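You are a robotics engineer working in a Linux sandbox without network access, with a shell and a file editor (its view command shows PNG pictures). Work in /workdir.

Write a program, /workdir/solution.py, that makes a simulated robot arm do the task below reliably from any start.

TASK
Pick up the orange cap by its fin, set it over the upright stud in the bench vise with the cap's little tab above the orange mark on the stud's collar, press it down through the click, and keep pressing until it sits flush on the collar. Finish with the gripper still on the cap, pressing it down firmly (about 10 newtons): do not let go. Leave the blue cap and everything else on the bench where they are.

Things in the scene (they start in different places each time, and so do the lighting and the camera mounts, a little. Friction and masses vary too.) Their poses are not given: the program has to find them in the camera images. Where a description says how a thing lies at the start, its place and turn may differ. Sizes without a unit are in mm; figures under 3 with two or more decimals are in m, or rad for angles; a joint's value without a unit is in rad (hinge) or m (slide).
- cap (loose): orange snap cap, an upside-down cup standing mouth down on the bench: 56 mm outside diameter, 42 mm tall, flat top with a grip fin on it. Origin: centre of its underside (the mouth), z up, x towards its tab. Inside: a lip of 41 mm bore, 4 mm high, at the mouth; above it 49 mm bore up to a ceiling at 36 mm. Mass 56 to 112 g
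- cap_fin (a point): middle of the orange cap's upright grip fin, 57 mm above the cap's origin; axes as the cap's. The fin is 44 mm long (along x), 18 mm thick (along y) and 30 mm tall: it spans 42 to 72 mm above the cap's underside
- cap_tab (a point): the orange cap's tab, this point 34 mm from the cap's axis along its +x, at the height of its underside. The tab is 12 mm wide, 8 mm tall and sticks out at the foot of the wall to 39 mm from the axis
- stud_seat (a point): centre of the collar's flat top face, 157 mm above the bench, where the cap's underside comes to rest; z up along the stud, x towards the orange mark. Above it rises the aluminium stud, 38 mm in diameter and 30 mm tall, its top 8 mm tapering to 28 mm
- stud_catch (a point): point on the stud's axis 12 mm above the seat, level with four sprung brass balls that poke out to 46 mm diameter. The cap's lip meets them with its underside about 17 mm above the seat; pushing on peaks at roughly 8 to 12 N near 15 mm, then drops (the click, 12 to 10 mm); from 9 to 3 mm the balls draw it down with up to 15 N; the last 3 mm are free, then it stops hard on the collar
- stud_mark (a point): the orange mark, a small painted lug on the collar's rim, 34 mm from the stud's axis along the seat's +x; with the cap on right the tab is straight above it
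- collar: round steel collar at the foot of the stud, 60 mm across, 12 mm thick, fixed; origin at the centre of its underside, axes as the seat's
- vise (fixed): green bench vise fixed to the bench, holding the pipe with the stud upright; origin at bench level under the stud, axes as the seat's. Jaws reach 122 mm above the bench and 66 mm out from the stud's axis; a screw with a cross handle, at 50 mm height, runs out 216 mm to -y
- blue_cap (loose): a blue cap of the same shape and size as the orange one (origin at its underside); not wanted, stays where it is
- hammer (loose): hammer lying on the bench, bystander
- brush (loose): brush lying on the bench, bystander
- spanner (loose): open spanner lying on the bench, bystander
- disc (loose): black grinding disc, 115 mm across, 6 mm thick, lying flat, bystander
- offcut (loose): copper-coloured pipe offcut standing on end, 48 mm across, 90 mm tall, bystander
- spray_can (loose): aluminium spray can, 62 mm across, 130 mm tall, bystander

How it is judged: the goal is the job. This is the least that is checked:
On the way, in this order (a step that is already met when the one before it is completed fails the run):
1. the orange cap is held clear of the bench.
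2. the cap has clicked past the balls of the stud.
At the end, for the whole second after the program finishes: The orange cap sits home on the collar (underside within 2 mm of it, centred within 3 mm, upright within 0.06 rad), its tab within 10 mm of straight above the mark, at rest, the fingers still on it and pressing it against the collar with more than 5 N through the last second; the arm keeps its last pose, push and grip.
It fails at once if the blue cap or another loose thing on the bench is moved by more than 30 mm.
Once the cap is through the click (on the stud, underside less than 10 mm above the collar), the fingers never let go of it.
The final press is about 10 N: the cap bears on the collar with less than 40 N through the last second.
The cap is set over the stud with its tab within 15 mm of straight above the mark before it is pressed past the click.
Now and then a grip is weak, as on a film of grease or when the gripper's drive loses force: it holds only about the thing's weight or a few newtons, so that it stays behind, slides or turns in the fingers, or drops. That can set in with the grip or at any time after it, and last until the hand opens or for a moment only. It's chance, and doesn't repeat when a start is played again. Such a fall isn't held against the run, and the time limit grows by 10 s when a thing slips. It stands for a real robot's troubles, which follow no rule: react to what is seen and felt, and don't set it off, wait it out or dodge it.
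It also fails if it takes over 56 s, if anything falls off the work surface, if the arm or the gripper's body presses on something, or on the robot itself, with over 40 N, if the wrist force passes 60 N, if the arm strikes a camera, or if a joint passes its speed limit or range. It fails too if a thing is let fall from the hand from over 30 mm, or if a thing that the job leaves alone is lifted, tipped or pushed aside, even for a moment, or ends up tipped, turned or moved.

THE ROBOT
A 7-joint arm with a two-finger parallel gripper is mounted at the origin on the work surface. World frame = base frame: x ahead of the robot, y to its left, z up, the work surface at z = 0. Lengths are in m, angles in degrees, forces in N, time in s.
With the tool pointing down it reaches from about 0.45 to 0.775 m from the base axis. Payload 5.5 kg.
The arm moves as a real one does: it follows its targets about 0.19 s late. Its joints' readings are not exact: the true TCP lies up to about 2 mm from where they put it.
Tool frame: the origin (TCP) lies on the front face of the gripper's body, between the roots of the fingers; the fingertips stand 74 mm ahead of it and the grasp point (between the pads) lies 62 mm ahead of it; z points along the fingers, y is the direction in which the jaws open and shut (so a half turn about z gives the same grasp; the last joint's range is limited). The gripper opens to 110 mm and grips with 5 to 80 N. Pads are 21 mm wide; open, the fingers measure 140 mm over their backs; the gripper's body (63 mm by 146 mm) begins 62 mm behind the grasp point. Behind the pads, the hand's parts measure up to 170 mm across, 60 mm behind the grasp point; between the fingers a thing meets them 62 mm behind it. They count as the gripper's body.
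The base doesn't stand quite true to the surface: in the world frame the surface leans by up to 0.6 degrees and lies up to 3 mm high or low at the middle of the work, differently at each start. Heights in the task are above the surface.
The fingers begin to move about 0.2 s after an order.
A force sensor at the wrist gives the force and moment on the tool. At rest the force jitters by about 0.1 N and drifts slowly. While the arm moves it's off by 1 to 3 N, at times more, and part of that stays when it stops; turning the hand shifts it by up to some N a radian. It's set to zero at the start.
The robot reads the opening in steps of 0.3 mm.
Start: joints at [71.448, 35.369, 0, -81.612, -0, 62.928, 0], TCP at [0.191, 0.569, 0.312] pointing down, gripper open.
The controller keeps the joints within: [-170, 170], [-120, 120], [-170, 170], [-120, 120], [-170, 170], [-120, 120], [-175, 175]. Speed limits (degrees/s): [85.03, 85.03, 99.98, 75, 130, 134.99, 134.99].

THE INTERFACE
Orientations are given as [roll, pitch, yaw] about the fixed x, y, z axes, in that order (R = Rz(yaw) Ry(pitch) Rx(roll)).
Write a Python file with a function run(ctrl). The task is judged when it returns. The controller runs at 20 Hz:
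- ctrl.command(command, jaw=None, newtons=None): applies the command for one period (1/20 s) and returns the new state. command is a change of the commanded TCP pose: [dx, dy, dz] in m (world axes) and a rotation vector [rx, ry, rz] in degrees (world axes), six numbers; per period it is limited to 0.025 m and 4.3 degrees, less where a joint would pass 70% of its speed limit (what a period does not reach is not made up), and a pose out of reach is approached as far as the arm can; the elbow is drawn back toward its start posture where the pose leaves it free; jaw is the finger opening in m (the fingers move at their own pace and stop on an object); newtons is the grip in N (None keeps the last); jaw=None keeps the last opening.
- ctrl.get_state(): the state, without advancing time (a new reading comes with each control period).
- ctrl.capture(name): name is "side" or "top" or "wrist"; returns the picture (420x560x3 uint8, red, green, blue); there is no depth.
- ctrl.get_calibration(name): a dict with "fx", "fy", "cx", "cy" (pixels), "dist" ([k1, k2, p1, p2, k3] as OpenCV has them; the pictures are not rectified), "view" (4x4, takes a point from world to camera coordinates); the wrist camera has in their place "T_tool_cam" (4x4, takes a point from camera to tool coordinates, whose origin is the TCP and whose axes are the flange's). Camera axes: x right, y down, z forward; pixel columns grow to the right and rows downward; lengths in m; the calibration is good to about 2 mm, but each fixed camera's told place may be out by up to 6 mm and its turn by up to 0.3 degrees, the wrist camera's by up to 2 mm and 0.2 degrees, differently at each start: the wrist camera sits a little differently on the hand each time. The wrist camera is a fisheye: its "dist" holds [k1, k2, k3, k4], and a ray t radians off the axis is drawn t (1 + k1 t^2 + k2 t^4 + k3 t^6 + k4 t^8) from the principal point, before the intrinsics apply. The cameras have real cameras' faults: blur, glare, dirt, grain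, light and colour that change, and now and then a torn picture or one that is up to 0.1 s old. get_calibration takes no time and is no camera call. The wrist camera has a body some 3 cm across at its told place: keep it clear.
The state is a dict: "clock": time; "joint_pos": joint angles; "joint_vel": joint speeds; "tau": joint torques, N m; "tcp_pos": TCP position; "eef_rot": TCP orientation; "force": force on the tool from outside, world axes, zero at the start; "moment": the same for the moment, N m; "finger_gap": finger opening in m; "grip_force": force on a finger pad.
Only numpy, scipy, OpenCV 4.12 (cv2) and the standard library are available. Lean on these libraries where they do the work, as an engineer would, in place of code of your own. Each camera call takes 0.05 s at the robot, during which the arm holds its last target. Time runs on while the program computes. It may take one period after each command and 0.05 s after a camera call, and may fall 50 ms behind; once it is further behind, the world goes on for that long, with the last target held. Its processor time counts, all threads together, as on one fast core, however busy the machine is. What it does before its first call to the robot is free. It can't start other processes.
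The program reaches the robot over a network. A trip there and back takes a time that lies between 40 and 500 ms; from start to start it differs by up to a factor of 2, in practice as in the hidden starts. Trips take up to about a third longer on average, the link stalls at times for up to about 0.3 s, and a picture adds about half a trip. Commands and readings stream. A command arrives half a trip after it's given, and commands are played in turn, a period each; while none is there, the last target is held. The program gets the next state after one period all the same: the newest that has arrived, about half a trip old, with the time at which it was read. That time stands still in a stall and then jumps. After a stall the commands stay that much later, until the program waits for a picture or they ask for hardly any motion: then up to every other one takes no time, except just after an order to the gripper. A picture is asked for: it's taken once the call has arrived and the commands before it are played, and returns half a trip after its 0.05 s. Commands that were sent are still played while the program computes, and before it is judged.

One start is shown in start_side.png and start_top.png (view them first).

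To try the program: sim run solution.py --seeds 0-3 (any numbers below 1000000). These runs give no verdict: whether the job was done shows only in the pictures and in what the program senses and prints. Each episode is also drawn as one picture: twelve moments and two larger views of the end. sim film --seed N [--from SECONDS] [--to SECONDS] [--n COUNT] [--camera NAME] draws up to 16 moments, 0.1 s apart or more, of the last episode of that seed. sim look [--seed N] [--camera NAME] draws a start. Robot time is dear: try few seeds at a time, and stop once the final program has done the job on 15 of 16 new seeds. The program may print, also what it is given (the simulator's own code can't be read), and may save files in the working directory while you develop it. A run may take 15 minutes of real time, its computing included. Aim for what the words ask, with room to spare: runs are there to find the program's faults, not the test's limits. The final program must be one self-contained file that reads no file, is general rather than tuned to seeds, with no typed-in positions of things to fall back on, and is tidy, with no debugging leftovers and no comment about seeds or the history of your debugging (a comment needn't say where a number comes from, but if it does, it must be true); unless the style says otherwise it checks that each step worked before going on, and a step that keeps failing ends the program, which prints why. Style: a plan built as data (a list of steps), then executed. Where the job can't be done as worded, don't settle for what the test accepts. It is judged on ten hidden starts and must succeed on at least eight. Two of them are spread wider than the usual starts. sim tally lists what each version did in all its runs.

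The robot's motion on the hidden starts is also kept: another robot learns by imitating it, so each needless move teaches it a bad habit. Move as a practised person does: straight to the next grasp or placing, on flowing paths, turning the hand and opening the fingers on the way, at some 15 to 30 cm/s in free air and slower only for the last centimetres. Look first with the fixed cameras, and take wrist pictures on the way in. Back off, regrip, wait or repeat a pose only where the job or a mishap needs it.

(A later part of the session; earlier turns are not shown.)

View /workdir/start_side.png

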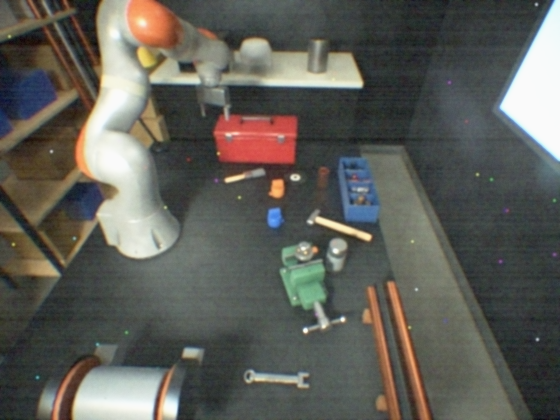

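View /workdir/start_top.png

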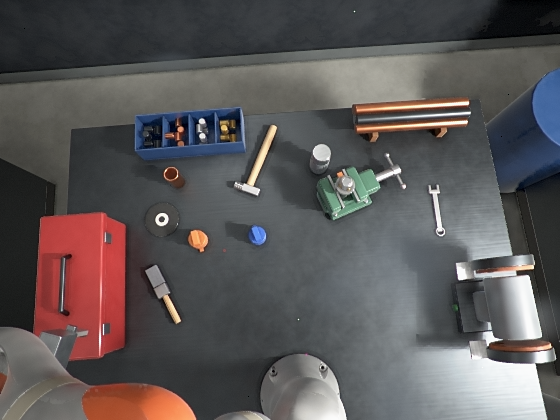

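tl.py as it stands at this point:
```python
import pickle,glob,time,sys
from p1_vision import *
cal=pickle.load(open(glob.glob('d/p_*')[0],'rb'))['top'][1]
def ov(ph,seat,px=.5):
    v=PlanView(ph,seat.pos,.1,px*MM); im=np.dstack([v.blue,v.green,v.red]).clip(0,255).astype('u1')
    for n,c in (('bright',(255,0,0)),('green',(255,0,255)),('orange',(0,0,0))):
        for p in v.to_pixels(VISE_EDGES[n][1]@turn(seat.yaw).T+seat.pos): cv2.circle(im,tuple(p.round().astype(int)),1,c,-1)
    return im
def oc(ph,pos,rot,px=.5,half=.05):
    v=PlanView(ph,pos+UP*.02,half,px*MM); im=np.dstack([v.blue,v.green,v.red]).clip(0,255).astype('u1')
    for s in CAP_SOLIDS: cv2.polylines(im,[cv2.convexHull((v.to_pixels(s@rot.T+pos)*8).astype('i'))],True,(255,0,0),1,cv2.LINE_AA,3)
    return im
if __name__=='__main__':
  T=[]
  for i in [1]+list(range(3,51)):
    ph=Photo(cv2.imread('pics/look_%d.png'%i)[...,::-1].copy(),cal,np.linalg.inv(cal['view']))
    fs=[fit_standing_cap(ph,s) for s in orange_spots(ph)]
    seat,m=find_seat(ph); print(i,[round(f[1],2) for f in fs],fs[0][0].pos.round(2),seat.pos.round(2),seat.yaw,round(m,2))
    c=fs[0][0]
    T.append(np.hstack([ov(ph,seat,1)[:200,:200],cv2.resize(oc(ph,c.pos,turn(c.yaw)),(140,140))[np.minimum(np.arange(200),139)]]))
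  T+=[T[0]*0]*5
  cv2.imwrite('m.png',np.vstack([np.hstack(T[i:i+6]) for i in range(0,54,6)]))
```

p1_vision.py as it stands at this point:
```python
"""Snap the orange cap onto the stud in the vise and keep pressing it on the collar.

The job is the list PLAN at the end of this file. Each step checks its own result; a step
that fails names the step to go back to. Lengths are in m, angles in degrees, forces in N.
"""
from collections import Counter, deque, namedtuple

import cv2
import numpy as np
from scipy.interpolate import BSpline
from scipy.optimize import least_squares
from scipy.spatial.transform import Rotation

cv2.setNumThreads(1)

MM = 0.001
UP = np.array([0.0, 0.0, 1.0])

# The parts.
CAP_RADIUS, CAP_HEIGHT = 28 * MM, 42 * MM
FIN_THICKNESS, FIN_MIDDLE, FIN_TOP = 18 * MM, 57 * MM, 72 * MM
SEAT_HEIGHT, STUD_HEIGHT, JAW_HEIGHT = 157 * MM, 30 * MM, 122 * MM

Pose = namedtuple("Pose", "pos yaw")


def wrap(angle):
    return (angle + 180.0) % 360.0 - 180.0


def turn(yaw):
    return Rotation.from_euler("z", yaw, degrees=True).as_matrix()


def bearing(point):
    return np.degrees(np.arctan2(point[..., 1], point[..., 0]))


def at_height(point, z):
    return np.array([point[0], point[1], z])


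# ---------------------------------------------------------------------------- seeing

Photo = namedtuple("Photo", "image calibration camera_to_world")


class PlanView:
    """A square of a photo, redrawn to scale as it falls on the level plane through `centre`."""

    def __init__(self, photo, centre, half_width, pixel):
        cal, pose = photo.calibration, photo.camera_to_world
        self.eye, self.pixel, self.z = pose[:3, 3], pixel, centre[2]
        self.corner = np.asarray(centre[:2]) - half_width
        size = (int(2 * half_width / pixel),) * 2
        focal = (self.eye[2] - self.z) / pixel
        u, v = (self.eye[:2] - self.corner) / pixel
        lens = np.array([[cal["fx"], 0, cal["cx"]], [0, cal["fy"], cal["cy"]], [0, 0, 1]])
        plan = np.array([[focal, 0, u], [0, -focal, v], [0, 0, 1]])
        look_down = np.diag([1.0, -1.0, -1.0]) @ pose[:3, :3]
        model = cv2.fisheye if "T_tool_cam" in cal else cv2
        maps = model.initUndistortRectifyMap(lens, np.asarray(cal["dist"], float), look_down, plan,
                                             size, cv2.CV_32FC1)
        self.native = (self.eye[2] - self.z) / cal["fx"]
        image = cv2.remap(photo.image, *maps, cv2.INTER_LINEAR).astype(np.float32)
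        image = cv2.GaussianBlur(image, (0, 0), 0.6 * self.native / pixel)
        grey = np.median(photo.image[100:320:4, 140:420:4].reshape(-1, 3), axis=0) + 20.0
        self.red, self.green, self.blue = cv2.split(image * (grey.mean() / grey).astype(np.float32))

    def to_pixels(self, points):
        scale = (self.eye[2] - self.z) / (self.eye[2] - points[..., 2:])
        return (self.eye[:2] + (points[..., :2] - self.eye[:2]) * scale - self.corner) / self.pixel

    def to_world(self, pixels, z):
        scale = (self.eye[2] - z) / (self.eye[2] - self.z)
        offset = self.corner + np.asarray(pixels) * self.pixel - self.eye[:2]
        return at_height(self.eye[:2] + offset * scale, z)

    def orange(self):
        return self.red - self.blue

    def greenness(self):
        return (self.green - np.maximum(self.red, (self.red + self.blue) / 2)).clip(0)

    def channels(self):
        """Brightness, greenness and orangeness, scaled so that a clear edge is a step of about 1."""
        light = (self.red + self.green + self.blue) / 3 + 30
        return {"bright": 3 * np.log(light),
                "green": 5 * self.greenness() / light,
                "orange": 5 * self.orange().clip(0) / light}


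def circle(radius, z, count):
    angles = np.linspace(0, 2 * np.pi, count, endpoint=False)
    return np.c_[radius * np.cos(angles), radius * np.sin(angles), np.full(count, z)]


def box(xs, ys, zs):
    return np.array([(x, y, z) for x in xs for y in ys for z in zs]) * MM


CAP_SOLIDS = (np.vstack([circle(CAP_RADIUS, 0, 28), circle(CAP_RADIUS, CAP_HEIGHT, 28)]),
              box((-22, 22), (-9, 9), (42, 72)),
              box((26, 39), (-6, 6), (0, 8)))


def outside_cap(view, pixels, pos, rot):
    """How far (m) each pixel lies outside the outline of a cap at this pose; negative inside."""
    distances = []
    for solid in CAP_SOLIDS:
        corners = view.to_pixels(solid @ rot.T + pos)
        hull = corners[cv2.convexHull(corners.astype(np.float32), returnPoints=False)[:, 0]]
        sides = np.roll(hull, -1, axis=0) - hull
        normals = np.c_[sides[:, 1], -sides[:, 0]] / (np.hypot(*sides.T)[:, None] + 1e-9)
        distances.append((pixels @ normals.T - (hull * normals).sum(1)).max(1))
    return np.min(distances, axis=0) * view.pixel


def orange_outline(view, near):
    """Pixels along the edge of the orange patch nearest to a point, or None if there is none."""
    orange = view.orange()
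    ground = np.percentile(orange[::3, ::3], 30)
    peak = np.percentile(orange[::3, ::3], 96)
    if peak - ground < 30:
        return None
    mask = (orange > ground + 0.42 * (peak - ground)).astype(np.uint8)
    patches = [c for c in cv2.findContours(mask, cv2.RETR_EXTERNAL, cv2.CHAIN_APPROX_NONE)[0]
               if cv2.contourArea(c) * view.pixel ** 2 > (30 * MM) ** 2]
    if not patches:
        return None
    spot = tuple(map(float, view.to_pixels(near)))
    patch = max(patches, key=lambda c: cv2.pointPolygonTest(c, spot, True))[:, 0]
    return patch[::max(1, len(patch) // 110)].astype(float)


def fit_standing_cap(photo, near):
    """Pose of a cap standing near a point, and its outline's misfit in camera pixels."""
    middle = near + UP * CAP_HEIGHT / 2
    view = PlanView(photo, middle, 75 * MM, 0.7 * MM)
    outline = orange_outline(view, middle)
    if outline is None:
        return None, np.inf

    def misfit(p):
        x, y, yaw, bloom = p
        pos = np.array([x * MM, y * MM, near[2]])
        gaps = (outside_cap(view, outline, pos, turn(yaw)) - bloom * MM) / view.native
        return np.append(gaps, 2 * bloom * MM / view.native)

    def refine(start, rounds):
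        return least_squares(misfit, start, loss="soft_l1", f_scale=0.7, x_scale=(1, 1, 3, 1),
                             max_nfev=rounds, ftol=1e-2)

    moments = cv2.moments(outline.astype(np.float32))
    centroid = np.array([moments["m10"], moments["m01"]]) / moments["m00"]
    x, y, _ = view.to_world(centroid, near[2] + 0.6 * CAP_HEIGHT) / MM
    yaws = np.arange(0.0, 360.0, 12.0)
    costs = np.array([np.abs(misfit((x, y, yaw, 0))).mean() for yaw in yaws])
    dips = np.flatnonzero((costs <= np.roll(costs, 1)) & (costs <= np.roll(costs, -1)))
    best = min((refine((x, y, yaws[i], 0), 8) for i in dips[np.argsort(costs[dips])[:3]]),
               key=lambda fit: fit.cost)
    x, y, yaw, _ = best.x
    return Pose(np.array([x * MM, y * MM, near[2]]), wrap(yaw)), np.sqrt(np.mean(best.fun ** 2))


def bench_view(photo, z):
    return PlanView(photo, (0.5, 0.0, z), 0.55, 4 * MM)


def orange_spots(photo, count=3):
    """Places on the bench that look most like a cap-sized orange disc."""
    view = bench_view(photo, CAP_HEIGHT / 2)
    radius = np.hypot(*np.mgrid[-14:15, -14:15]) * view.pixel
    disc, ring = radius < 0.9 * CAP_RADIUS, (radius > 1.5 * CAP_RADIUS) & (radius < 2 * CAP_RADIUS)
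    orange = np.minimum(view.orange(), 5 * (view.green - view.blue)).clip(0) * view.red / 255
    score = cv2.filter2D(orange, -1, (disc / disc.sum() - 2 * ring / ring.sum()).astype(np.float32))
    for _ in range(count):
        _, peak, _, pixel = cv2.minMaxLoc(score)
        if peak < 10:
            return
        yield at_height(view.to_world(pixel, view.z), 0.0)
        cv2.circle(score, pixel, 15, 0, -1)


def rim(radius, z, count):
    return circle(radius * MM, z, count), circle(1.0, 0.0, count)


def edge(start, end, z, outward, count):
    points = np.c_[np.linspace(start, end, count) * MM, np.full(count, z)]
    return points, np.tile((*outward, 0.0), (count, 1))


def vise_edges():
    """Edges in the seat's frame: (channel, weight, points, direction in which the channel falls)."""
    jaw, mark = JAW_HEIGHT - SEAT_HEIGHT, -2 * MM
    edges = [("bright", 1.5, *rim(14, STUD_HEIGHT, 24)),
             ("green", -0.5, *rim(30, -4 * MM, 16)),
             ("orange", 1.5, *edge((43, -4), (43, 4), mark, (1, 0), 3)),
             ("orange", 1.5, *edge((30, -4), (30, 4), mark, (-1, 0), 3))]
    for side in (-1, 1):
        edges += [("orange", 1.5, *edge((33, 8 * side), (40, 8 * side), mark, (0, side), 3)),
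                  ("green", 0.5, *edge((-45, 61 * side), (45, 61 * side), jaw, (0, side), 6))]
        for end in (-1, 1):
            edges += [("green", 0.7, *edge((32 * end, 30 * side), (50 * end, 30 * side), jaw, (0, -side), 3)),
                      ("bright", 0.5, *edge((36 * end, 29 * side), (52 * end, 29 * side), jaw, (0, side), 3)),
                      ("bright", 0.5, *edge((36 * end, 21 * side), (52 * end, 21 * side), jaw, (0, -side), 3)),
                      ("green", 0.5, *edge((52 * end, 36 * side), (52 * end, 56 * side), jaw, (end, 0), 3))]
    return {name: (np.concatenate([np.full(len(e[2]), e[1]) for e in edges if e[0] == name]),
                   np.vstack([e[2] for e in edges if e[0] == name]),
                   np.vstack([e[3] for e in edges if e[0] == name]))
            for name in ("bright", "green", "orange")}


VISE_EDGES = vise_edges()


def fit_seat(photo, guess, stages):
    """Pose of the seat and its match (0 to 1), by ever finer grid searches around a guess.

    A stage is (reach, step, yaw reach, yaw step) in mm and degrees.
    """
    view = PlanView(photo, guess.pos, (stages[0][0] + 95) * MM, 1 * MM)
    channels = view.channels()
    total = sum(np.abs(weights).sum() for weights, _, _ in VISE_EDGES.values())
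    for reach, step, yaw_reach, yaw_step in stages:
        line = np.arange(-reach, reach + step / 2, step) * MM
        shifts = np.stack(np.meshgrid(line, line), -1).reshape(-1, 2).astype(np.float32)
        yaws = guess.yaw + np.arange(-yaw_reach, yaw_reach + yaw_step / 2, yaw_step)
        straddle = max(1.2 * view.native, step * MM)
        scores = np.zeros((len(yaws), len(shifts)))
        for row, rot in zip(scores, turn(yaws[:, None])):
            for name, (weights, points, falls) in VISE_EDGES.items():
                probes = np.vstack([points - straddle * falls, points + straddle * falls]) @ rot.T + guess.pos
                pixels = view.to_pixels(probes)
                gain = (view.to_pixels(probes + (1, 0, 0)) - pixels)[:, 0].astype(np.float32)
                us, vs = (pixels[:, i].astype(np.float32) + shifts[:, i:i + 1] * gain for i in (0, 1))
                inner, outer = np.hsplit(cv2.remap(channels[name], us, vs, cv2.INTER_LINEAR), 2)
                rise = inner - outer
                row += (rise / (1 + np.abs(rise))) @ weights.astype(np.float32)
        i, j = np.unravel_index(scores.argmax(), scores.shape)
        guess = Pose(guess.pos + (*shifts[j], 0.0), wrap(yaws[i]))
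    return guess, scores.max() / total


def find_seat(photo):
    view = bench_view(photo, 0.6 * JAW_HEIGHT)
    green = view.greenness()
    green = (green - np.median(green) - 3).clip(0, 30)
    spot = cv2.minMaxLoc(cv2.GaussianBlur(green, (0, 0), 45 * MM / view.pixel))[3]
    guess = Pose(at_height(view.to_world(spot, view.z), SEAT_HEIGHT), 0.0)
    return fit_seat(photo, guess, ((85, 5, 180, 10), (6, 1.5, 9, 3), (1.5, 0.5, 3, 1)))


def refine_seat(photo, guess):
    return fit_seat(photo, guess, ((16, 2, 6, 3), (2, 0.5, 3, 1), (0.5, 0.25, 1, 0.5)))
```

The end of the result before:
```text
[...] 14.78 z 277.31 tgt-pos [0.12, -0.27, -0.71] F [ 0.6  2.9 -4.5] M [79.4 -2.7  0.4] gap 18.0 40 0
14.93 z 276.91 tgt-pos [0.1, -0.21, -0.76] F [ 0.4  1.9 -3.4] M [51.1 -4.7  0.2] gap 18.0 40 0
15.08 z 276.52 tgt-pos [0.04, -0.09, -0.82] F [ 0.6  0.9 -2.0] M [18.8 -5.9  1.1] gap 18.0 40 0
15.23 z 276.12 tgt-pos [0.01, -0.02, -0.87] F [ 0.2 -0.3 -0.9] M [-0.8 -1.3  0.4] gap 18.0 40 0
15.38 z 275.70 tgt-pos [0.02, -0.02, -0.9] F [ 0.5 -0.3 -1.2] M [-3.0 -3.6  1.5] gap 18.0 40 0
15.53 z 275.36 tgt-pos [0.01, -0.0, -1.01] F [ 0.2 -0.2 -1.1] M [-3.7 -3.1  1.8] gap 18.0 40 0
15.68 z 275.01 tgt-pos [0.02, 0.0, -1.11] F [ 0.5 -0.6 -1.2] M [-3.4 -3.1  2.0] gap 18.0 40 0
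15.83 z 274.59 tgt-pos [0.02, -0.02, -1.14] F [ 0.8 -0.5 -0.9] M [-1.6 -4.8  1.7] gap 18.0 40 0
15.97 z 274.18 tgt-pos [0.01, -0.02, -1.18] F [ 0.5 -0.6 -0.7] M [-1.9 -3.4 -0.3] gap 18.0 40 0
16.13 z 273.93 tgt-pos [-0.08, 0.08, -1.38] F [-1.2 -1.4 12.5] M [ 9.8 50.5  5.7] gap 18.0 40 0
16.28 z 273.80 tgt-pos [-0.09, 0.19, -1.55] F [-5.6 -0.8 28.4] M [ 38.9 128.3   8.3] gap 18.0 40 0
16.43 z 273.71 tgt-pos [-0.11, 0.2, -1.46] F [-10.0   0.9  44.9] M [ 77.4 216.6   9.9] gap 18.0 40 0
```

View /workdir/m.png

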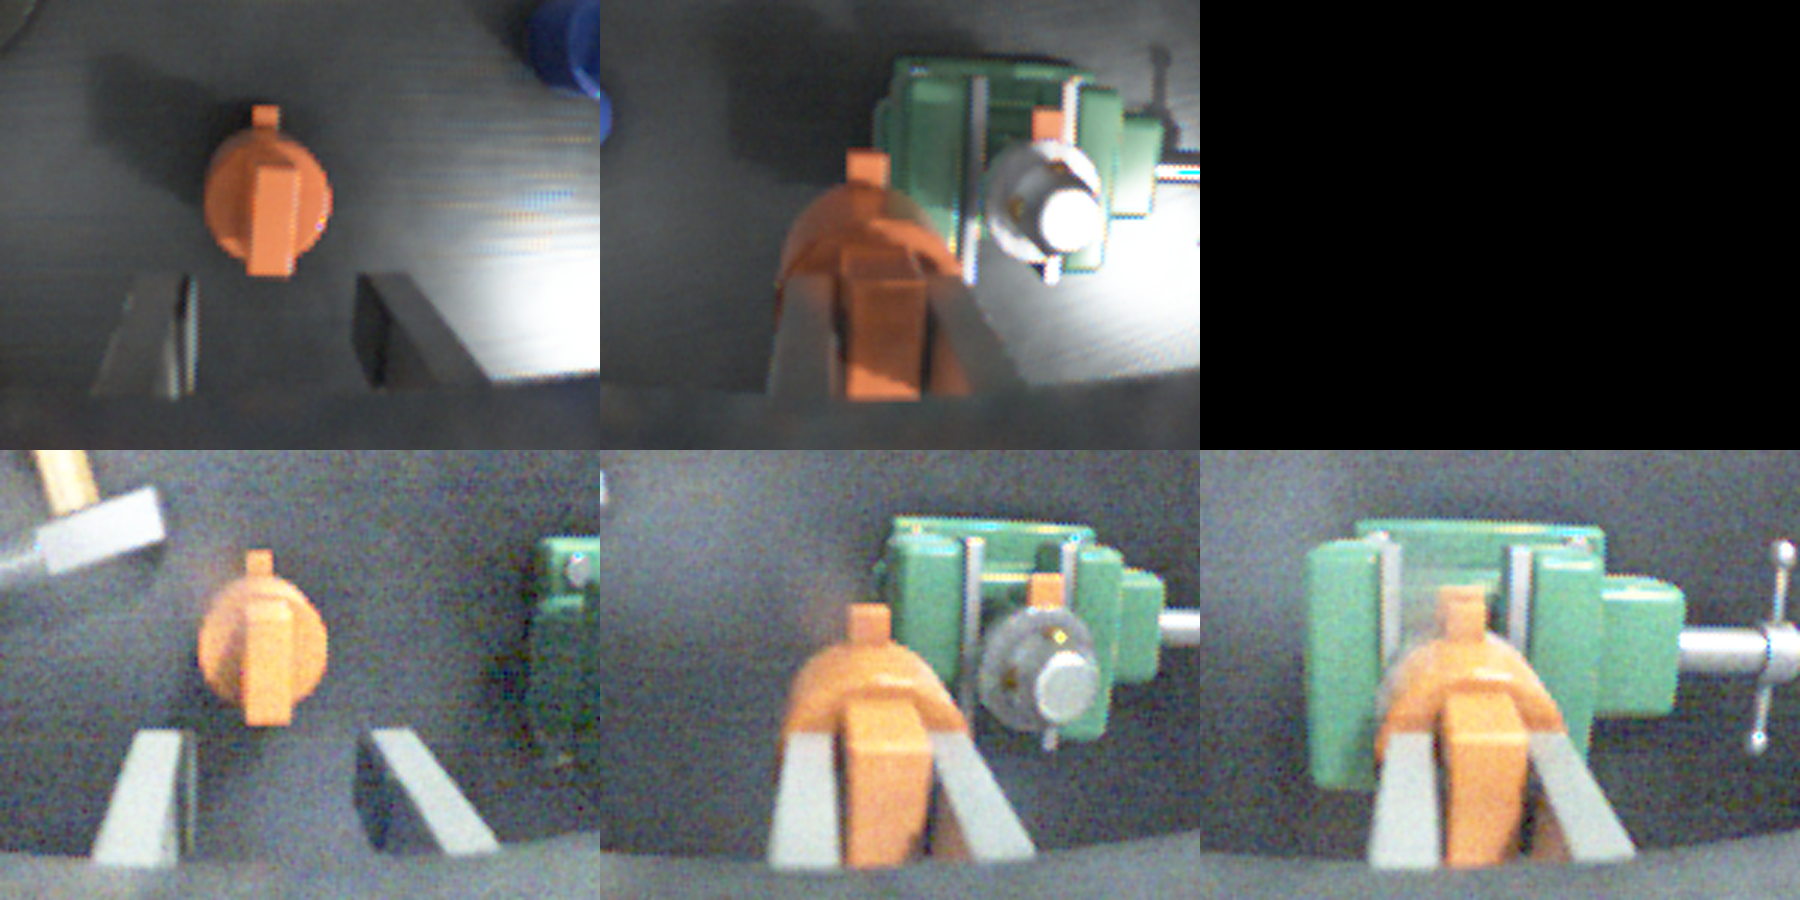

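```bash
cd /workdir; python3 - <<'E'
s=open('p1_vision.py').read()
a=s.index('def orange_outline'); b=s.index('def bench_view')
s=s[:a]+'''def orange_outline(view, near):
    """Pixels along the edge of the orange patch nearest to a point, or None if there is none."""
    orange = view.orange() / np.sqrt(view.red + 20)
    ground, peak = np.percentile(orange[::3, ::3], (40, 95))
    if peak - ground < 2:
        return None
    mask = (orange > ground + 0.42 * (peak - ground)).astype(np.uint8)
    patches = [c for c in cv2.findContours(mask, cv2.RETR_EXTERNAL, cv2.CHAIN_APPROX_NONE)[0]
               if cv2.contourArea(c) * view.pixel ** 2 > (25 * MM) ** 2]
    if not patches:
        return None
    spot = tuple(map(float, view.to_pixels(near)))
    patch = max(patches, key=lambda c: cv2.pointPolygonTest(c, spot, True))[:, 0]
    return patch[::max(1, len(patch) // 120)].astype(float)


def robust_fit(misfit, start):
    return least_squares(misfit, start, loss="cauchy", f_scale=1.0, max_nfev=8, ftol=1e-2, x_scale="jac")


def fit_standing_cap(photo, near):
    """Pose of a cap standing near a point, and its outline's misfit in camera pixels."""
    middle = near + UP * CAP_HEIGHT / 2
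    view = PlanView(photo, middle, 75 * MM, 0.7 * MM)
    outline = orange_outline(view, middle)
    if outline is None:
        return None, np.inf

    def misfit(p):
        x, y, yaw, bloom = p
        gaps = outside_cap(view, outline, np.array([x, y, near[2]]), turn(yaw)) - bloom
        return np.append(gaps, 2 * bloom) / view.native

    moments = cv2.moments(outline.astype(np.float32))
    centroid = np.array([moments["m10"], moments["m01"]]) / moments["m00"]
    x, y, _ = view.to_world(centroid, near[2] + 0.6 * CAP_HEIGHT)
    yaws = np.arange(0.0, 360.0, 12.0)
    costs = np.array([np.abs(misfit((x, y, yaw, 0))).mean() for yaw in yaws])
    dips = np.flatnonzero((costs <= np.roll(costs, 1)) & (costs <= np.roll(costs, -1)))
    best = min((robust_fit(misfit, (x, y, yaws[i], 0)) for i in dips[np.argsort(costs[dips])[:3]]),
               key=lambda fit: fit.cost)
    x, y, yaw, _ = best.x
    return Pose(np.array([x, y, near[2]]), wrap(yaw)), np.abs(best.fun).mean()


def fit_held_cap(photo, expected, hand_yaw):
    """Pose of the cap in the fingers, from the part of its outline on the camera's side of them."""
    view = PlanView(photo, expected + UP * CAP_HEIGHT / 2, 60 * MM, 0.5 * MM)
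    toward_camera = turn(hand_yaw)[:, 0]
    outline = orange_outline(view, expected + 20 * MM * toward_camera)
    if outline is not None:
        finger_edge = view.to_pixels(expected + UP * CAP_HEIGHT + 14 * MM * toward_camera)
        outline = outline[(outline - finger_edge) @ toward_camera[:2] > 0]
    if outline is None or len(outline) < 15:
        return None, np.inf

    def fit(yaw):
        def misfit(pos):
            gaps = outside_cap(view, outline, pos, turn(yaw)) / view.native
            return np.append(gaps, (pos[2] - expected[2]) / (4 * MM))
        return robust_fit(misfit, expected), yaw

    best, yaw = min(map(fit, (hand_yaw, hand_yaw + 180)), key=lambda pair: pair[0].cost)
    return Pose(best.x, wrap(yaw)), np.abs(best.fun).mean()


'''+s[b:]
open('p1_vision.py','w').write(s)
E
cat > th.py <<'E'
import pickle,glob,sys
from tl import *
np.set_printoptions(precision=1,suppress=True)
def oo(ph,c,near,half=.05):
    im=oc(ph,c.pos,turn(c.yaw),.25,half); v=PlanView(ph,c.pos+UP*.02,half,.25*MM); o=orange_outline(v,near)
    for p in o.astype(int): cv2.circle(im,tuple(p),1,(255,255,255),-1)
    return im[:400,:400]
R=[]
for k in sys.argv[1:]:
    L=pickle.load(open(sorted(glob.glob('d/r_*'))[int(k)],'rb'))
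    P=L['photos']; top=Photo(*P[0][1]); w=[p for p in P if p[0]=='wrist']
    c,m=fit_standing_cap(top,next(orange_spots(top))); seat,_=find_seat(top)
    ph=Photo(*w[0][1]); c,m=fit_standing_cap(ph,c.pos); r=[oo(ph,c,c.pos)]
    print(k,'misfit by z',[round(fit_standing_cap(ph,at_height(c.pos,z*MM))[1],2) for z in (-6,0,6)])
    ph=Photo(*w[1][1]); T=ph.camera_to_world@np.linalg.inv(ph.calibration['T_tool_cam']); e=T[:3,3]-UP*.12
    t=time.time();h,m=fit_held_cap(ph,e,w[1][4]); print(' held',(h.pos-e)@turn(w[1][4])*1e3,h.yaw-w[1][4],m,time.time()-t); r.append(oo(ph,h,h.pos))
    for dz in (-8,-4,0,4,8):
        s,m=refine_seat(ph,Pose(seat.pos+UP*dz*MM,seat.yaw)); print('  ',dz,s.pos*1e3,s.yaw,round(m,3))
    r.append(ov(ph,refine_seat(ph,seat)[0])[:400,:400]); R.append(np.hstack(r))
cv2.imwrite('m.png',np.vstack(R))
E
python3 th.py -2 -1; python3 tl.py | sed 's/np.float64//g' | awk '{print $1,$2,$3,$NF}' | tr '\n' ';'; python3 th.py -2 -1 >/dev/null
```

View /workdir/m.png

```text
-2 misfit by z [np.float64(0.57), np.float64(0.56), np.float64(0.59)]
 held [-0.9 -1.1  1.6] 0.0 0.8616112779712698 0.00932002067565918
   -8 [ 433.  -197.3  149. ] -15.0 0.376
   -4 [ 434.5 -196.   153. ] -15.5 0.384
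   0 [ 435.7 -194.5  157. ] -15.0 0.382
   4 [ 436.7 -193.8  161. ] -14.5 0.371
   8 [ 438.  -192.3  165. ] -15.0 0.346
-1 misfit by z [np.float64(0.47), np.float64(0.48), np.float64(0.49)]
 held [-1.8 -1.3 -0.4] 0.0 0.5683185835369926 0.011650562286376953
   -8 [436.5 -83.3 149. ] -23.5 0.292
   -4 [438. -82. 153.] -23.5 0.312
   0 [439.5 -81.  157. ] -24.0 0.326
   4 [440.7 -79.8 161. ] -24.5 0.334
   8 [442.5 -78.8 165. ] -25.0 0.334
1 [(0.24), (1.62), 0.4;3 [(0.18), (2.0), 0.4;4 [(0.19), (1.94), 0.44;5 [(0.19), (1.84), 0.36;6 [(0.38), (0.89), 0.34;7 [(0.28), (1.91), 0.41;8 [(0.29), (3.43), 0.41;9 [(0.75), (1.04), 0.26;10 [(0.23), (1.99), 0.39;11 [(0.2), (2.11), 0.07;12 [(0.23), (0.94), 0.33;13 [(0.23), (1.88), 0.42;14 [(0.23), (2.14), 0.36;15 [(0.16), (1.84), 0.4;16 [(0.28), (1.77), 0.36;17 [(0.2), (1.84), 0.35;18 [(0.27), (0.94), 0.18;19 [(0.17), (2.1), 0.49;20 [(0.23), (3.38), 0.47;21 [(0.24), (0.86), 0.35;22 [(0.16), (2.03), 0.45;23 [(0.22), (3.17), 0.41;24 [(0.24), (3.27), 0.42;25 [(0.19), (3.43), 0.43;26 [(0.25), (3.46), 0.44;27 [(0.24), (1.83), 0.38;28 [(0.24), (1.98), 0.44;29 [(0.24), (3.13), 0.38;30 [(0.2), (2.58), 0.43;31 [(0.3), (1.89), 0.42;32 [(0.27), (3.5), 0.4;33 [(0.21), (2.09), 0.44;34 [(0.18), (1.83), 0.39;35 [(0.15), (1.92), 0.41;36 [(0.27), (3.29), 0.42;37 [(0.38), (0.75), 0.13;38 [(0.22), (1.8), 0.37;39 [(0.21), (1.72), 0.38;40 [(0.19), (1.82), 0.42;41 [(0.22), (3.39), 0.42;42 [(0.19), (3.18), 0.41;43 [(0.18), (1.93), 0.46;44 [(0.17), (1.86), 0.37;45 [(0.36), (1.73), 0.23;46 [(0.2), (3.43), 0.46;47 [(0.18), (2.37), 0.42;48 [(0.18), (2.02), 0.42;49 [(0.27), (3.13), 0.37;50 [(0.22), (3.58), 0.44;
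```

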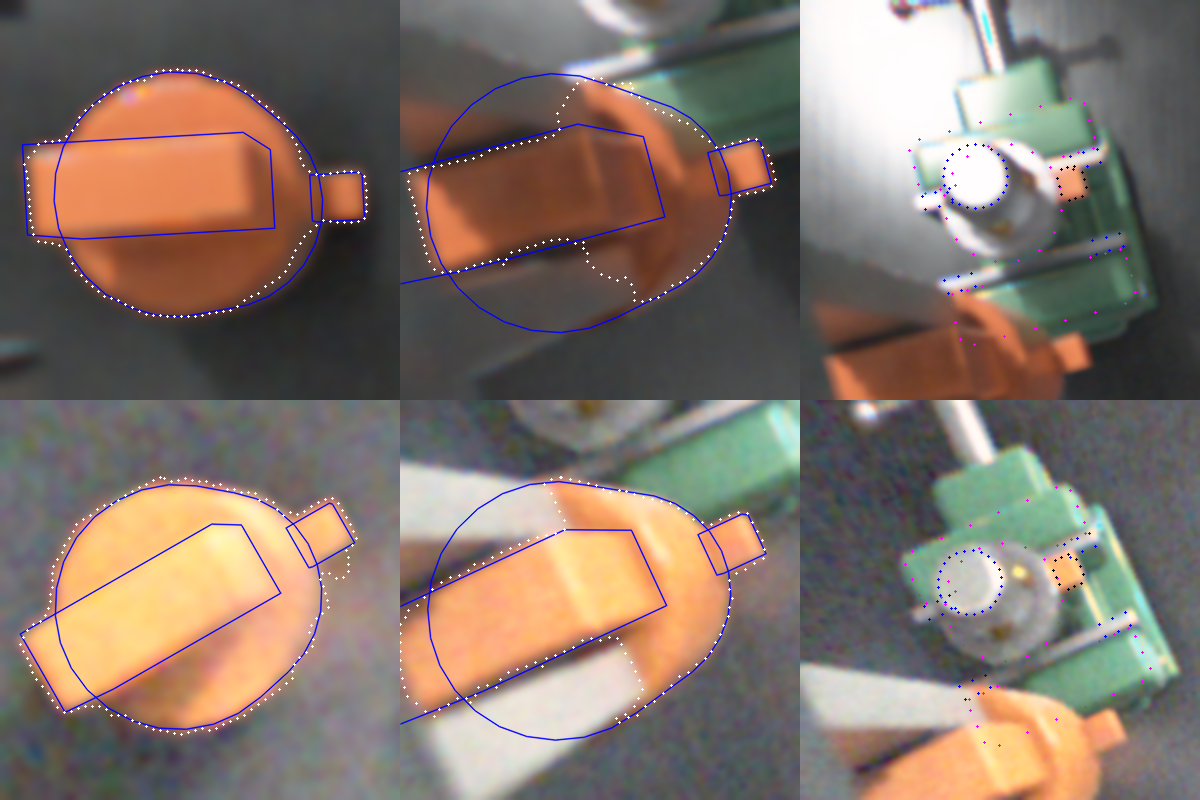

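```bash
cd /workdir; python3 - <<'E'
s=open('p1_vision.py').read()
a=s.index('def fit_seat'); 
s=s[:a]+'''WIDE_SEARCH = ((85, 5, 180, 10), (6, 1.5, 9, 3), (1.5, 0.5, 3, 1))
NEAR_SEARCH = ((18, 2, 6, 3), (2, 0.5, 3, 1))
FINE_SEARCH = ((1.25, 0.25, 0.5, 0.5),)


def fit_seat(view, guess, stages):
    """Pose of the seat and its match (0 to 1), by ever finer grid searches around a guess.

    A stage is (reach, step, yaw reach, yaw step) in mm and degrees.
    """
    total = sum(np.abs(weights).sum() for weights, _, _ in VISE_EDGES.values())
    for reach, step, yaw_reach, yaw_step in stages:
        line = np.arange(-reach, reach + step / 2, step) * MM
        shifts = np.stack(np.meshgrid(line, line), -1).reshape(-1, 2).astype(np.float32)
        yaws = guess.yaw + np.arange(-yaw_reach, yaw_reach + yaw_step / 2, yaw_step)
        straddle = max(1.2 * view.native, step * MM)
        scores = np.zeros((len(yaws), len(shifts)))
        for row, rot in zip(scores, turn(yaws[:, None])):
            for name, (weights, points, falls) in VISE_EDGES.items():
                probes = np.vstack([points - straddle * falls, points + straddle * falls]) @ rot.T + guess.pos
                pixels = view.to_pixels(probes)
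                gain = (view.to_pixels(probes + (1, 0, 0)) - pixels)[:, 0].astype(np.float32)
                us, vs = (pixels[:, i].astype(np.float32) + shifts[:, i:i + 1] * gain for i in (0, 1))
                inner, outer = np.hsplit(cv2.remap(view.channels[name], us, vs, cv2.INTER_LINEAR), 2)
                rise = inner - outer
                row += (rise / (1 + np.abs(rise))) @ weights.astype(np.float32)
        i, j = np.unravel_index(scores.argmax(), scores.shape)
        guess = Pose(guess.pos + (*shifts[j], 0.0), wrap(yaws[i]))
    return guess, scores.max() / total


def find_seat(photo):
    """Search for the seat around the biggest green thing on the bench."""
    view = bench_view(photo, 0.6 * JAW_HEIGHT)
    green = view.greenness()
    green = (green - np.median(green) - 3).clip(0, 30)
    spot = cv2.minMaxLoc(cv2.GaussianBlur(green, (0, 0), 45 * MM / view.pixel))[3]
    guess = Pose(at_height(view.to_world(spot, view.z), SEAT_HEIGHT), 0.0)
    return fit_seat(PlanView(photo, guess.pos, 180 * MM, 1 * MM), guess, WIDE_SEARCH)


def refine_seat(photo, guess, stages):
    """The seat in a close photo, its height weighed from how large the vise appears."""
    view = PlanView(photo, guess.pos, (stages[0][0] + 95) * MM, 1 * MM)
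    seat, _ = fit_seat(view, guess, stages)
    sight = (view.eye - seat.pos) / (view.eye[2] - seat.pos[2])
    rises = np.arange(-6, 7, 3) * MM
    poses, matches = zip(*(fit_seat(view, Pose(seat.pos + rise * sight, seat.yaw), FINE_SEARCH)
                           for rise in rises))
    weights = np.exp(np.array(matches) / 0.01 - 0.5 * (rises / (4 * MM)) ** 2)
    pos = np.average([pose.pos for pose in poses], axis=0, weights=weights)
    return Pose(pos, poses[weights.argmax()].yaw), max(matches)
'''
s=s.replace("    def channels(self):","    @cached_property\n    def channels(self):").replace("from collections import Counter, deque, namedtuple\n","from collections import Counter, deque, namedtuple\nfrom functools import cached_property\n")
open('p1_vision.py','w').write(s)
s=open('tl.py').read(); open('tl.py','w').write(s)
E
cat > p3_job.py <<'E'


# ---------------------------------------------------------------------------- the job

OPENING, GRIP, PRESS = 46 * MM, 30.0, 10.5
HANG = GRASP_DEPTH + FIN_MIDDLE + 1 * MM  # from the TCP down to the held cap's underside
CAP_LOOK_HEIGHT, TRAVEL_HEIGHT = 0.20, 0.30
CARRY_HEIGHT = SEAT_HEIGHT + STUD_HEIGHT + 26 * MM + HANG
STUD_LOOK_OFFSET = 78 * MM
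WRIST_RANGE = 166.0
GOOD_MATCH, POOR_MATCH = 0.25, 0.2

# Heights of the cap's underside above the seat, and speeds down the stud.
ENTRY, CLICK_PEAK, PULL_END = STUD_HEIGHT + 5 * MM, 15.3 * MM, 2.7 * MM
ENTRY_SPEED, DRAWN_SPEED, CREEP = 10 * MM, 4.5 * MM, 1.2 * MM
CONTACT_STIFFNESS, TOTAL_STIFFNESS = 130 / MM, 34 / MM  # of the cap on the collar; with the arm
SIDE_YIELD = 0.12 * MM  # sideways speed per newton of side force


class Setback(Exception):
    """A step did not work. `resume` names the step to go back to, if not the plan's usual one."""

    def __init__(self, reason, resume=None):
        super().__init__(reason)
        self.resume = resume


def within_range(yaw, place):
    """The form of a hand yaw that the last joint can take at a place, and its excess over the range."""
    offset = wrap(yaw - bearing(place))
    allowed = np.clip(offset, -WRIST_RANGE, WRIST_RANGE)
    return bearing(place) + allowed, abs(offset - allowed)


class Job:
    """What is known about the scene, and the steps that act on it."""

    def __init__(self, ctrl):
        self.arm = Arm(ctrl)
        self.cap = self.seat = self.overview = None
        self.half_turn = 0.0          # hand's yaw less the cap's
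        self.hold = -HANG * UP        # from the TCP to the held cap's underside
        self.tare = np.zeros(3)

    # Finding things.

    def find_vise(self):
        self.overview = self.arm.photo("top")
        self.seat, match = find_seat(self.overview)
        if match < GOOD_MATCH:
            seat, side_match = find_seat(self.arm.photo("side"))
            if side_match > match:
                self.seat, match = seat, side_match
        if match < 0.13:
            raise Setback("no fixed camera shows the vise")

    def find_cap(self):
        for name, limit in (("top", 0.9), ("side", 1.3)):
            photo, self.overview = self.overview or self.arm.photo(name), None
            for spot in orange_spots(photo, 1):
                self.cap, misfit = fit_standing_cap(photo, spot)
                if misfit < limit:
                    return
        raise Setback("no fixed camera shows the orange cap standing")

    def look_point(self, hand_yaw, origin):
        """Where the hand passes the stud on its way from `origin`, with the stud in the camera's view."""
        side = wrap(bearing(origin - self.seat.pos) - hand_yaw)
        direction = turn(hand_yaw + np.copysign(max(abs(side), 95.0), side))[:, 0]
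        return at_height(self.seat.pos + STUD_LOOK_OFFSET * direction, CARRY_HEIGHT)

    def grasp_yaw(self):
        """Of the two grasps on the fin, choose the one that reaches the mark with the least turning."""
        options = []
        for half_turn in (0.0, 180.0):
            pick, pick_excess = within_range(self.cap.yaw + half_turn, self.cap.pos)
            place, place_excess = within_range(self.seat.yaw + half_turn, self.seat.pos)
            look_excess = abs(place - bearing(self.look_point(place, self.cap.pos))) - WRIST_RANGE
            turning = abs(pick - self.arm.target_yaw) + abs(place - pick)
            penalty = 20 * pick_excess + 100 * max(place_excess, look_excess)
            options.append((turning + penalty, pick, half_turn))
        _, pick, self.half_turn = min(options)
        return pick

    def place_yaw(self):
        return within_range(self.seat.yaw + self.half_turn, self.seat.pos)[0]

    # Picking the cap up.

    def reach(self):
        arm, goal = self.arm, at_height(self.cap.pos, CAP_LOOK_HEIGHT)
        arm.jaw, arm.grip = OPENING, GRIP
        distance = np.linalg.norm((goal - arm.target)[:2])
        above = at_height(goal, min(TRAVEL_HEIGHT, CAP_LOOK_HEIGHT + distance))
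        arm.sweep([at_height((arm.target + goal) / 2, max(arm.target[2], above[2])), above, goal],
                  self.grasp_yaw(), turning=(0.0, 0.92), arrival=20 * MM)

    def sight_cap(self):
        cap, misfit = fit_standing_cap(self.arm.photo("wrist"), self.cap.pos)
        print("cap", self.cap, cap, misfit)
        if misfit > 1.2:
            raise Setback("the wrist camera does not show the cap standing under the hand")
        self.cap = cap
        off_centre = np.linalg.norm((cap.pos - self.arm.target)[:2])
        if off_centre > 25 * MM or abs(self.grasp_yaw() - self.arm.target_yaw) > 35:
            raise Setback("the cap stands otherwise than it seemed from afar", "reach over the cap")

    def grasp(self):
        arm, goal = self.arm, self.cap.pos + HANG * UP

        def guard():
            if arm.mean_force(1)[2] - unloaded > 12:
                arm.sweep([at_height(arm.target, CAP_LOOK_HEIGHT)])
                raise Setback("the fingers struck the cap", "sight the cap")

        unloaded = arm.state["force"][2]
        arm.sweep([goal + 55 * MM * UP, goal + 30 * MM * UP, goal], self.grasp_yaw(), turning=(0.0, 0.6),
                  speed=0.18, watch=guard)
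        arm.wait(1.0, until=lambda: np.linalg.norm(arm.pos - arm.target) < 3 * MM)
        arm.jaw = 0.0
        arm.wait(1.5, until=lambda: arm.state["grip_force"] > 0.5 * GRIP and arm.gap < FIN_THICKNESS + 1.5 * MM)
        self.hold = -HANG * UP
        if abs(arm.gap - FIN_THICKNESS) > 2 * MM:
            arm.jaw = OPENING
            arm.wait(0.4)
            arm.sweep([at_height(arm.target, CAP_LOOK_HEIGHT)])
            raise Setback("the fingers did not close on the fin")

    def check_held(self):
        if self.arm.gap < FIN_THICKNESS - 4 * MM:
            raise Setback("the cap slipped out of the fingers", "find the cap")

    # Bringing it to the stud.

    def carry(self):
        arm, yaw = self.arm, self.place_yaw()
        goal = self.look_point(yaw, arm.target)
        arm.sweep([arm.target + 0.15 * UP, at_height((arm.target + goal) / 2, goal[2]), goal], yaw,
                  turning=(0.12, 0.95), watch=self.check_held)

    def sight_stud(self):
        arm = self.arm
        arm.wait(2 * PERIOD)
        photo = arm.photo("wrist")
        self.check_held()
        self.tare = np.array(arm.state["force"])
        tcp = (photo.camera_to_world @ np.linalg.inv(photo.calibration["T_tool_cam"]))[:3, 3]
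        held, misfit = fit_held_cap(photo, tcp - HANG * UP, arm.yaw)
        seat, match = refine_seat(photo, self.seat, NEAR_SEARCH)
        print("stud", self.seat, seat, match, "held", held and (held.pos - tcp + HANG * UP) @ turn(arm.yaw) / MM, misfit, self.half_turn)
        if match < GOOD_MATCH:
            seat, match = refine_seat(photo, self.seat, WIDE_SEARCH)
        if match < POOR_MATCH:
            raise Setback("the wrist camera does not show the stud")
        if misfit > 1.5:
            raise Setback("the cap does not hang true in the fingers")
        self.seat, self.hold = seat, held.pos - tcp

    def set_over(self):
        arm, yaw = self.arm, self.place_yaw()
        self.hold = turn(yaw - arm.target_yaw) @ self.hold
        goal = self.seat.pos + ENTRY * UP - self.hold
        above = at_height(goal, max(arm.target[2], goal[2] + 12 * MM))
        arm.sweep([above, above, goal], yaw, turning=(0.0, 0.7), speed=0.2, arrival=ENTRY_SPEED,
                  watch=self.check_held)

    # Pressing it on.

    def feel(self):
        """The force on the cap: (upward part, size of the sideways part)."""
        force = self.arm.mean_force(1) - self.tare
        return force[2], np.hypot(*force[:2])

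    def height(self):
        """Where the held cap's underside should be, above the seat."""
        return self.arm.pos[2] + self.hold[2] - self.seat.pos[2]

    def push(self, speed):
        """One period of pushing down while giving way sideways. Stands still on a stale reading."""
        arm = self.arm
        if arm.history[-1]["clock"] == arm.history[-2]["clock"]:
            return arm.tick()
        side = (arm.mean_force(2) - self.tare)[:2]
        size = np.linalg.norm(side)
        give = side * SIDE_YIELD * np.clip(size - 1.2, 0, 20) / max(size, 1e-6)
        arm.tick(np.append(give, -speed) * PERIOD)

    def lean_with(self, newtons):
        """On a hard stop, set the target to the depth that gives this force, and let the arm settle."""
        arm = self.arm
        depth = arm.pos[2] + self.feel()[0] / CONTACT_STIFFNESS - newtons / TOTAL_STIFFNESS
        arm.tick((depth - arm.target[2]) * UP)
        for _ in range(8):
            self.push(0.0)

    def press_home(self):
        """Down the stud and through the click, creeping wherever the hard stop may be near."""
        arm = self.arm
        arm.wait(0.0)
        floor = arm.pos[2] - self.height() + 8 * MM
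        peak, peak_z, clicked, drawn = 0.0, 0.0, False, False
        while self.height() > -20 * MM:
            self.check_held()
            (up, sideways), z = self.feel(), arm.pos[2]
            if up - sideways > peak and not clicked:
                peak, peak_z = up - sideways, z
            if not clicked and peak > 4.5 and up < 0.5 * peak and peak_z - z > 2 * MM:
                clicked, floor = True, peak_z - CLICK_PEAK + 1 * MM
            if up < -3.5 and self.height() < 18 * MM:
                floor = min(floor, z - PULL_END) if clicked else z - PULL_END
                clicked = drawn = True
            if up > (6.0 if drawn else 20.0):
                self.lean_with(PRESS)
                print("stop", arm.state["clock"], self.height() / MM, "peak", peak, (peak_z - z) / MM, clicked, drawn, (floor - z) / MM, sideways)
                if drawn or self.height() < 13 * MM:
                    return
                break
            if arm.target[2] < floor or (clicked and up > 6.0):
                speed = CREEP
            else:
                speed = DRAWN_SPEED if clicked else ENTRY_SPEED
                speed *= np.clip(1.5 - sideways / 7, 0.15, 1.0)
            self.push(speed)
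        arm.sweep([at_height(arm.target, CARRY_HEIGHT)], speed=0.1)
        arm.sweep([self.look_point(arm.target_yaw, self.cap.pos)], speed=0.2)
        raise Setback("the cap did not go down the stud")

    def keep_pressing(self):
        """Trim the push until it has stayed near PRESS for half a second; follow a fin that slides."""
        arm, recent = self.arm, deque(maxlen=10)
        for _ in range(round(15 / PERIOD)):
            self.check_held()
            up = self.feel()[0]
            recent.append((up, arm.state["clock"]))
            forces = [force for force, _ in recent]
            if len(recent) == recent.maxlen and abs(np.mean(forces) - PRESS) < 1.5 and np.ptp(forces) < 2:
                print(f"The cap is home and pressed with {up:.1f} N.")
                return
            if up > PRESS + 4:
                self.lean_with(PRESS)
            else:
                self.push(CREEP if up < PRESS - 4.5 else 1.5 * (PRESS - up) / TOTAL_STIFFNESS)
        raise Setback("the press does not hold steady")


Step = namedtuple("Step", "name action on_failure tries")

PLAN = [
    Step("find the vise", Job.find_vise, "find the vise", 4),
    Step("find the cap", Job.find_cap, "find the cap", 4),
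    Step("reach over the cap", Job.reach, "find the cap", 3),
    Step("sight the cap", Job.sight_cap, "find the cap", 4),
    Step("grasp the fin", Job.grasp, "sight the cap", 3),
    Step("carry to the stud", Job.carry, "find the cap", 4),
    Step("sight the stud", Job.sight_stud, "sight the stud", 4),
    Step("set over the stud", Job.set_over, "sight the stud", 3),
    Step("press home", Job.press_home, "sight the stud", 3),
    Step("keep pressing", Job.keep_pressing, "keep pressing", 1),
]


def run(ctrl):
    job, names, failures = Job(ctrl), [step.name for step in PLAN], Counter()
    index = 0
    while index < len(PLAN):
        step = PLAN[index]
        try:
            step.action(job)
            index += 1
        except Setback as setback:
            failures[step.name] += 1
            print(f"{job.arm.state['clock']:.1f} s, {step.name}: {setback}")
            if failures[step.name] >= step.tries:
                print(f"Stopping: '{step.name}' keeps failing.")
                return
            index = names.index(setback.resume or step.on_failure)
E
cat > go.sh <<'E'
cat p1_vision.py p2_robot.py p3_job.py > solution.py; cat solution.py rec.py > dev.py; sim run dev.py --seeds $1 | sed 's/np.float64//g; s/Pose(pos=array//g; s/\(\.[0-9][0-9][0-9][0-9]\)[0-9]*/\1/g' | grep -v 'drawn, pic\|printed:'
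E
cat > plot.py <<'E'
import pickle,glob,sys,numpy as np,cv2
R=[]
for k in sys.argv[1:]:
    L=pickle.load(open(sorted(glob.glob('d/r_*'))[int(k)],'rb')); S=[s for s,_,_ in L['st']]
    im=np.full((330,950,3),255,'u1'); t=np.array([s['clock'] for s in S]); P=np.array([s['tcp_pos'] for s in S]); F=np.array([s['force'] for s in S])
    sc=940/max(16,t[-1])
    for y in range(-10,50,10): cv2.line(im,(0,260-y*5),(950,260-y*5),(200,200,200))
    for x in range(60): cv2.line(im,(int(x*sc),0),(int(x*sc),330),(150,150,150) if x%5==0 else (230,230,230))
    v=np.r_[0,np.linalg.norm(np.diff(P,axis=0),axis=1)/np.maximum(np.diff(t),.02)]
    for y,c in ((F[:,2],(0,0,255)),(np.hypot(F[:,0],F[:,1]),(0,160,255)),(v*100,(0,150,0)),([s['grip_force'] for s in S],(200,0,200)),([s['finger_gap']*1e3 for s in S],(120,120,0)),((P[:,2]-.277)*1e3,(255,0,0))):
        cv2.polylines(im,[np.c_[t*sc,260-np.array(y)*5].astype('i')],False,c,1,cv2.LINE_AA)
    cv2.putText(im,'%s maxq7 %.0f'%(k,max(abs(s['joint_pos'][6]) for s in S)),(5,320),0,.6,(0,0,0)); R.append(im)
R+=[R[0]*0]*(len(R)%2)
cv2.imwrite('m.png',np.vstack([np.hstack(R[i:i+2]) for i in range(0,len(R),2)]))
E
bash go.sh 0-3; python3 plot.py -4 -3 -2 -1
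```

View /workdir/m.png

```text
seed 0: ran (8.47 s, 0.51 s of it while the program computed)
  peaks (forces smoothed over 0.04 s; joint_speed as a share of its limit): {'wrist_N': 2.28, 'joint_speed': 0.33}
    cap ([0.4608 , 0.2371, 0.        ]), yaw=(4.3222)) ([0.4544, 0.2331, 0.        ]), yaw=(2.1047)) 0.5158
    stud ([ 0.523, -0.126,  0.157]), yaw=(-26.0)) ([ 0.5181, -0.1285,  0.1596 ]), yaw=(-24.5)) 0.2172 held [-0.7181 -2.2444 -3.5316 ] 2.2306 0.0
    5.9 s, sight the stud: the cap does not hang true in the fingers
    stud ([ 0.523, -0.126,  0.157]), yaw=(-26.0)) ([ 0.5180, -0.1269,  0.1609]), yaw=(-25.0)) 0.2250 held [-0.6361 -2.2356 -3.6887] 2.2118 0.0
    6.2 s, sight the stud: the cap does not hang true in the fingers
    stud ([ 0.523, -0.126,  0.157]), yaw=(-26.0)) ([ 0.5173, -0.1270,  0.1598]), yaw=(-24.5)) 0.2199 held [-0.5382 -2.1511 -3.0280] 2.1406 0.0
    6.6 s, sight the stud: the cap does not hang true in the fingers
    stud ([ 0.523, -0.126,  0.157]), yaw=(-26.0)) ([ 0.5173, -0.1270,  0.1600]), yaw=(-24.5)) 0.2153 held [-0.5231 -2.1167  -3.1430] 2.3056 0.0
    7.0 s, sight the stud: the cap does not hang true in the fingers
    Stopping: 'sight the stud' keeps failing.
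    /workdir/d/r_1799222531600.pkl
seed 1: ran (7.87 s, 0.1 s of it while the program computed)
  peaks (forces smoothed over 0.04 s; joint_speed as a share of its limit): {'wrist_N': 2.51, 'joint_speed': 0.38}
    cap ([0.4477, 0.3373, 0.        ]), yaw=(0.5773)) ([0.4537, 0.3255, 0.        ]), yaw=(4.9586)) 0.4519
    stud ([ 0.535, -0.045,  0.157]), yaw=(26.0)) ([ 0.5388  , -0.0547,  0.1587]), yaw=(26.0)) 0.4069 held [-3.9559  0.7934  -0.8102] 1.8134 0.0
    5.7 s, sight the stud: the cap does not hang true in the fingers
    stud ([ 0.535, -0.045,  0.157]), yaw=(26.0)) ([ 0.5388, -0.0530,  0.1593]), yaw=(25.5)) 0.3992 held [-3.4156  0.7480 -0.3573] 1.9389 0.0
    6.0 s, sight the stud: the cap does not hang true in the fingers
    stud ([ 0.535, -0.045,  0.157]), yaw=(26.0)) ([ 0.5388 , -0.0527,  0.1596]), yaw=(25.5)) 0.4036 held [-5.5755 -0.0060  1.4496] 1.9727 0.0
    6.2 s, sight the stud: the cap does not hang true in the fingers
    stud ([ 0.535, -0.045,  0.157]), yaw=(26.0)) ([ 0.5388, -0.0528,  0.1593]), yaw=(25.5)) 0.4013 held [-3.1813  0.6908 -1.3542] 1.8768 0.0
    6.5 s, sight the stud: the cap does not hang true in the fingers
    Stopping: 'sight the stud' keeps failing.
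    /workdir/d/r_1799222529930.pkl
seed 2: ran (16.37 s, 0.12 s of it while the program computed)
  peaks (forces smoothed over 0.04 s; joint_speed as a share of its limit): {'wrist_N': 16.01, 'joint_speed': 0.37}
    cap ([0.5384, 0.2298, 0.        ]), yaw=(-37.4436)) ([0.5307, 0.2262, 0.        ]), yaw=(-38.8760)) 0.4477
    stud ([ 0.4505, -0.2825,  0.157 ]), yaw=(-23.0)) ([ 0.4447, -0.2868,  0.1568]), yaw=(-23.0)) 0.3023 held [-2.2048 -1.6345  0.1569] 1.3205 0.0
    stop 14.525 -3.6573 peak 8.8138 15.8961 True True 0.6495 2.0711
    The cap is home and pressed with 9.1 N.
    /workdir/d/r_1799222537869.pkl
seed 3: ran (17.3 s, 0.1 s of it while the program computed)
  peaks (forces smoothed over 0.04 s; joint_speed as a share of its limit): {'wrist_N': 14.01, 'joint_speed': 0.32}
    cap ([0.6037, 0.2277, 0.        ]), yaw=(60.8704)) ([0.6045, 0.2293, 0.        ]), yaw=(57.1274)) 0.5294
    stud ([ 0.587 , -0.2935,  0.157 ]), yaw=(5.0)) ([ 0.5882, -0.2913,  0.1580 ]), yaw=(6.0)) 0.3854 held [ 0.1811 -1.3133 -1.4394 ] 0.5722 0.0
    stop 14.6417 -4.4285 peak 8.4599 15.8610 True True 0.6330 2.5361
    The cap is home and pressed with 9.3 N.
    /workdir/d/r_1799222537677.pkl
4 run
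```

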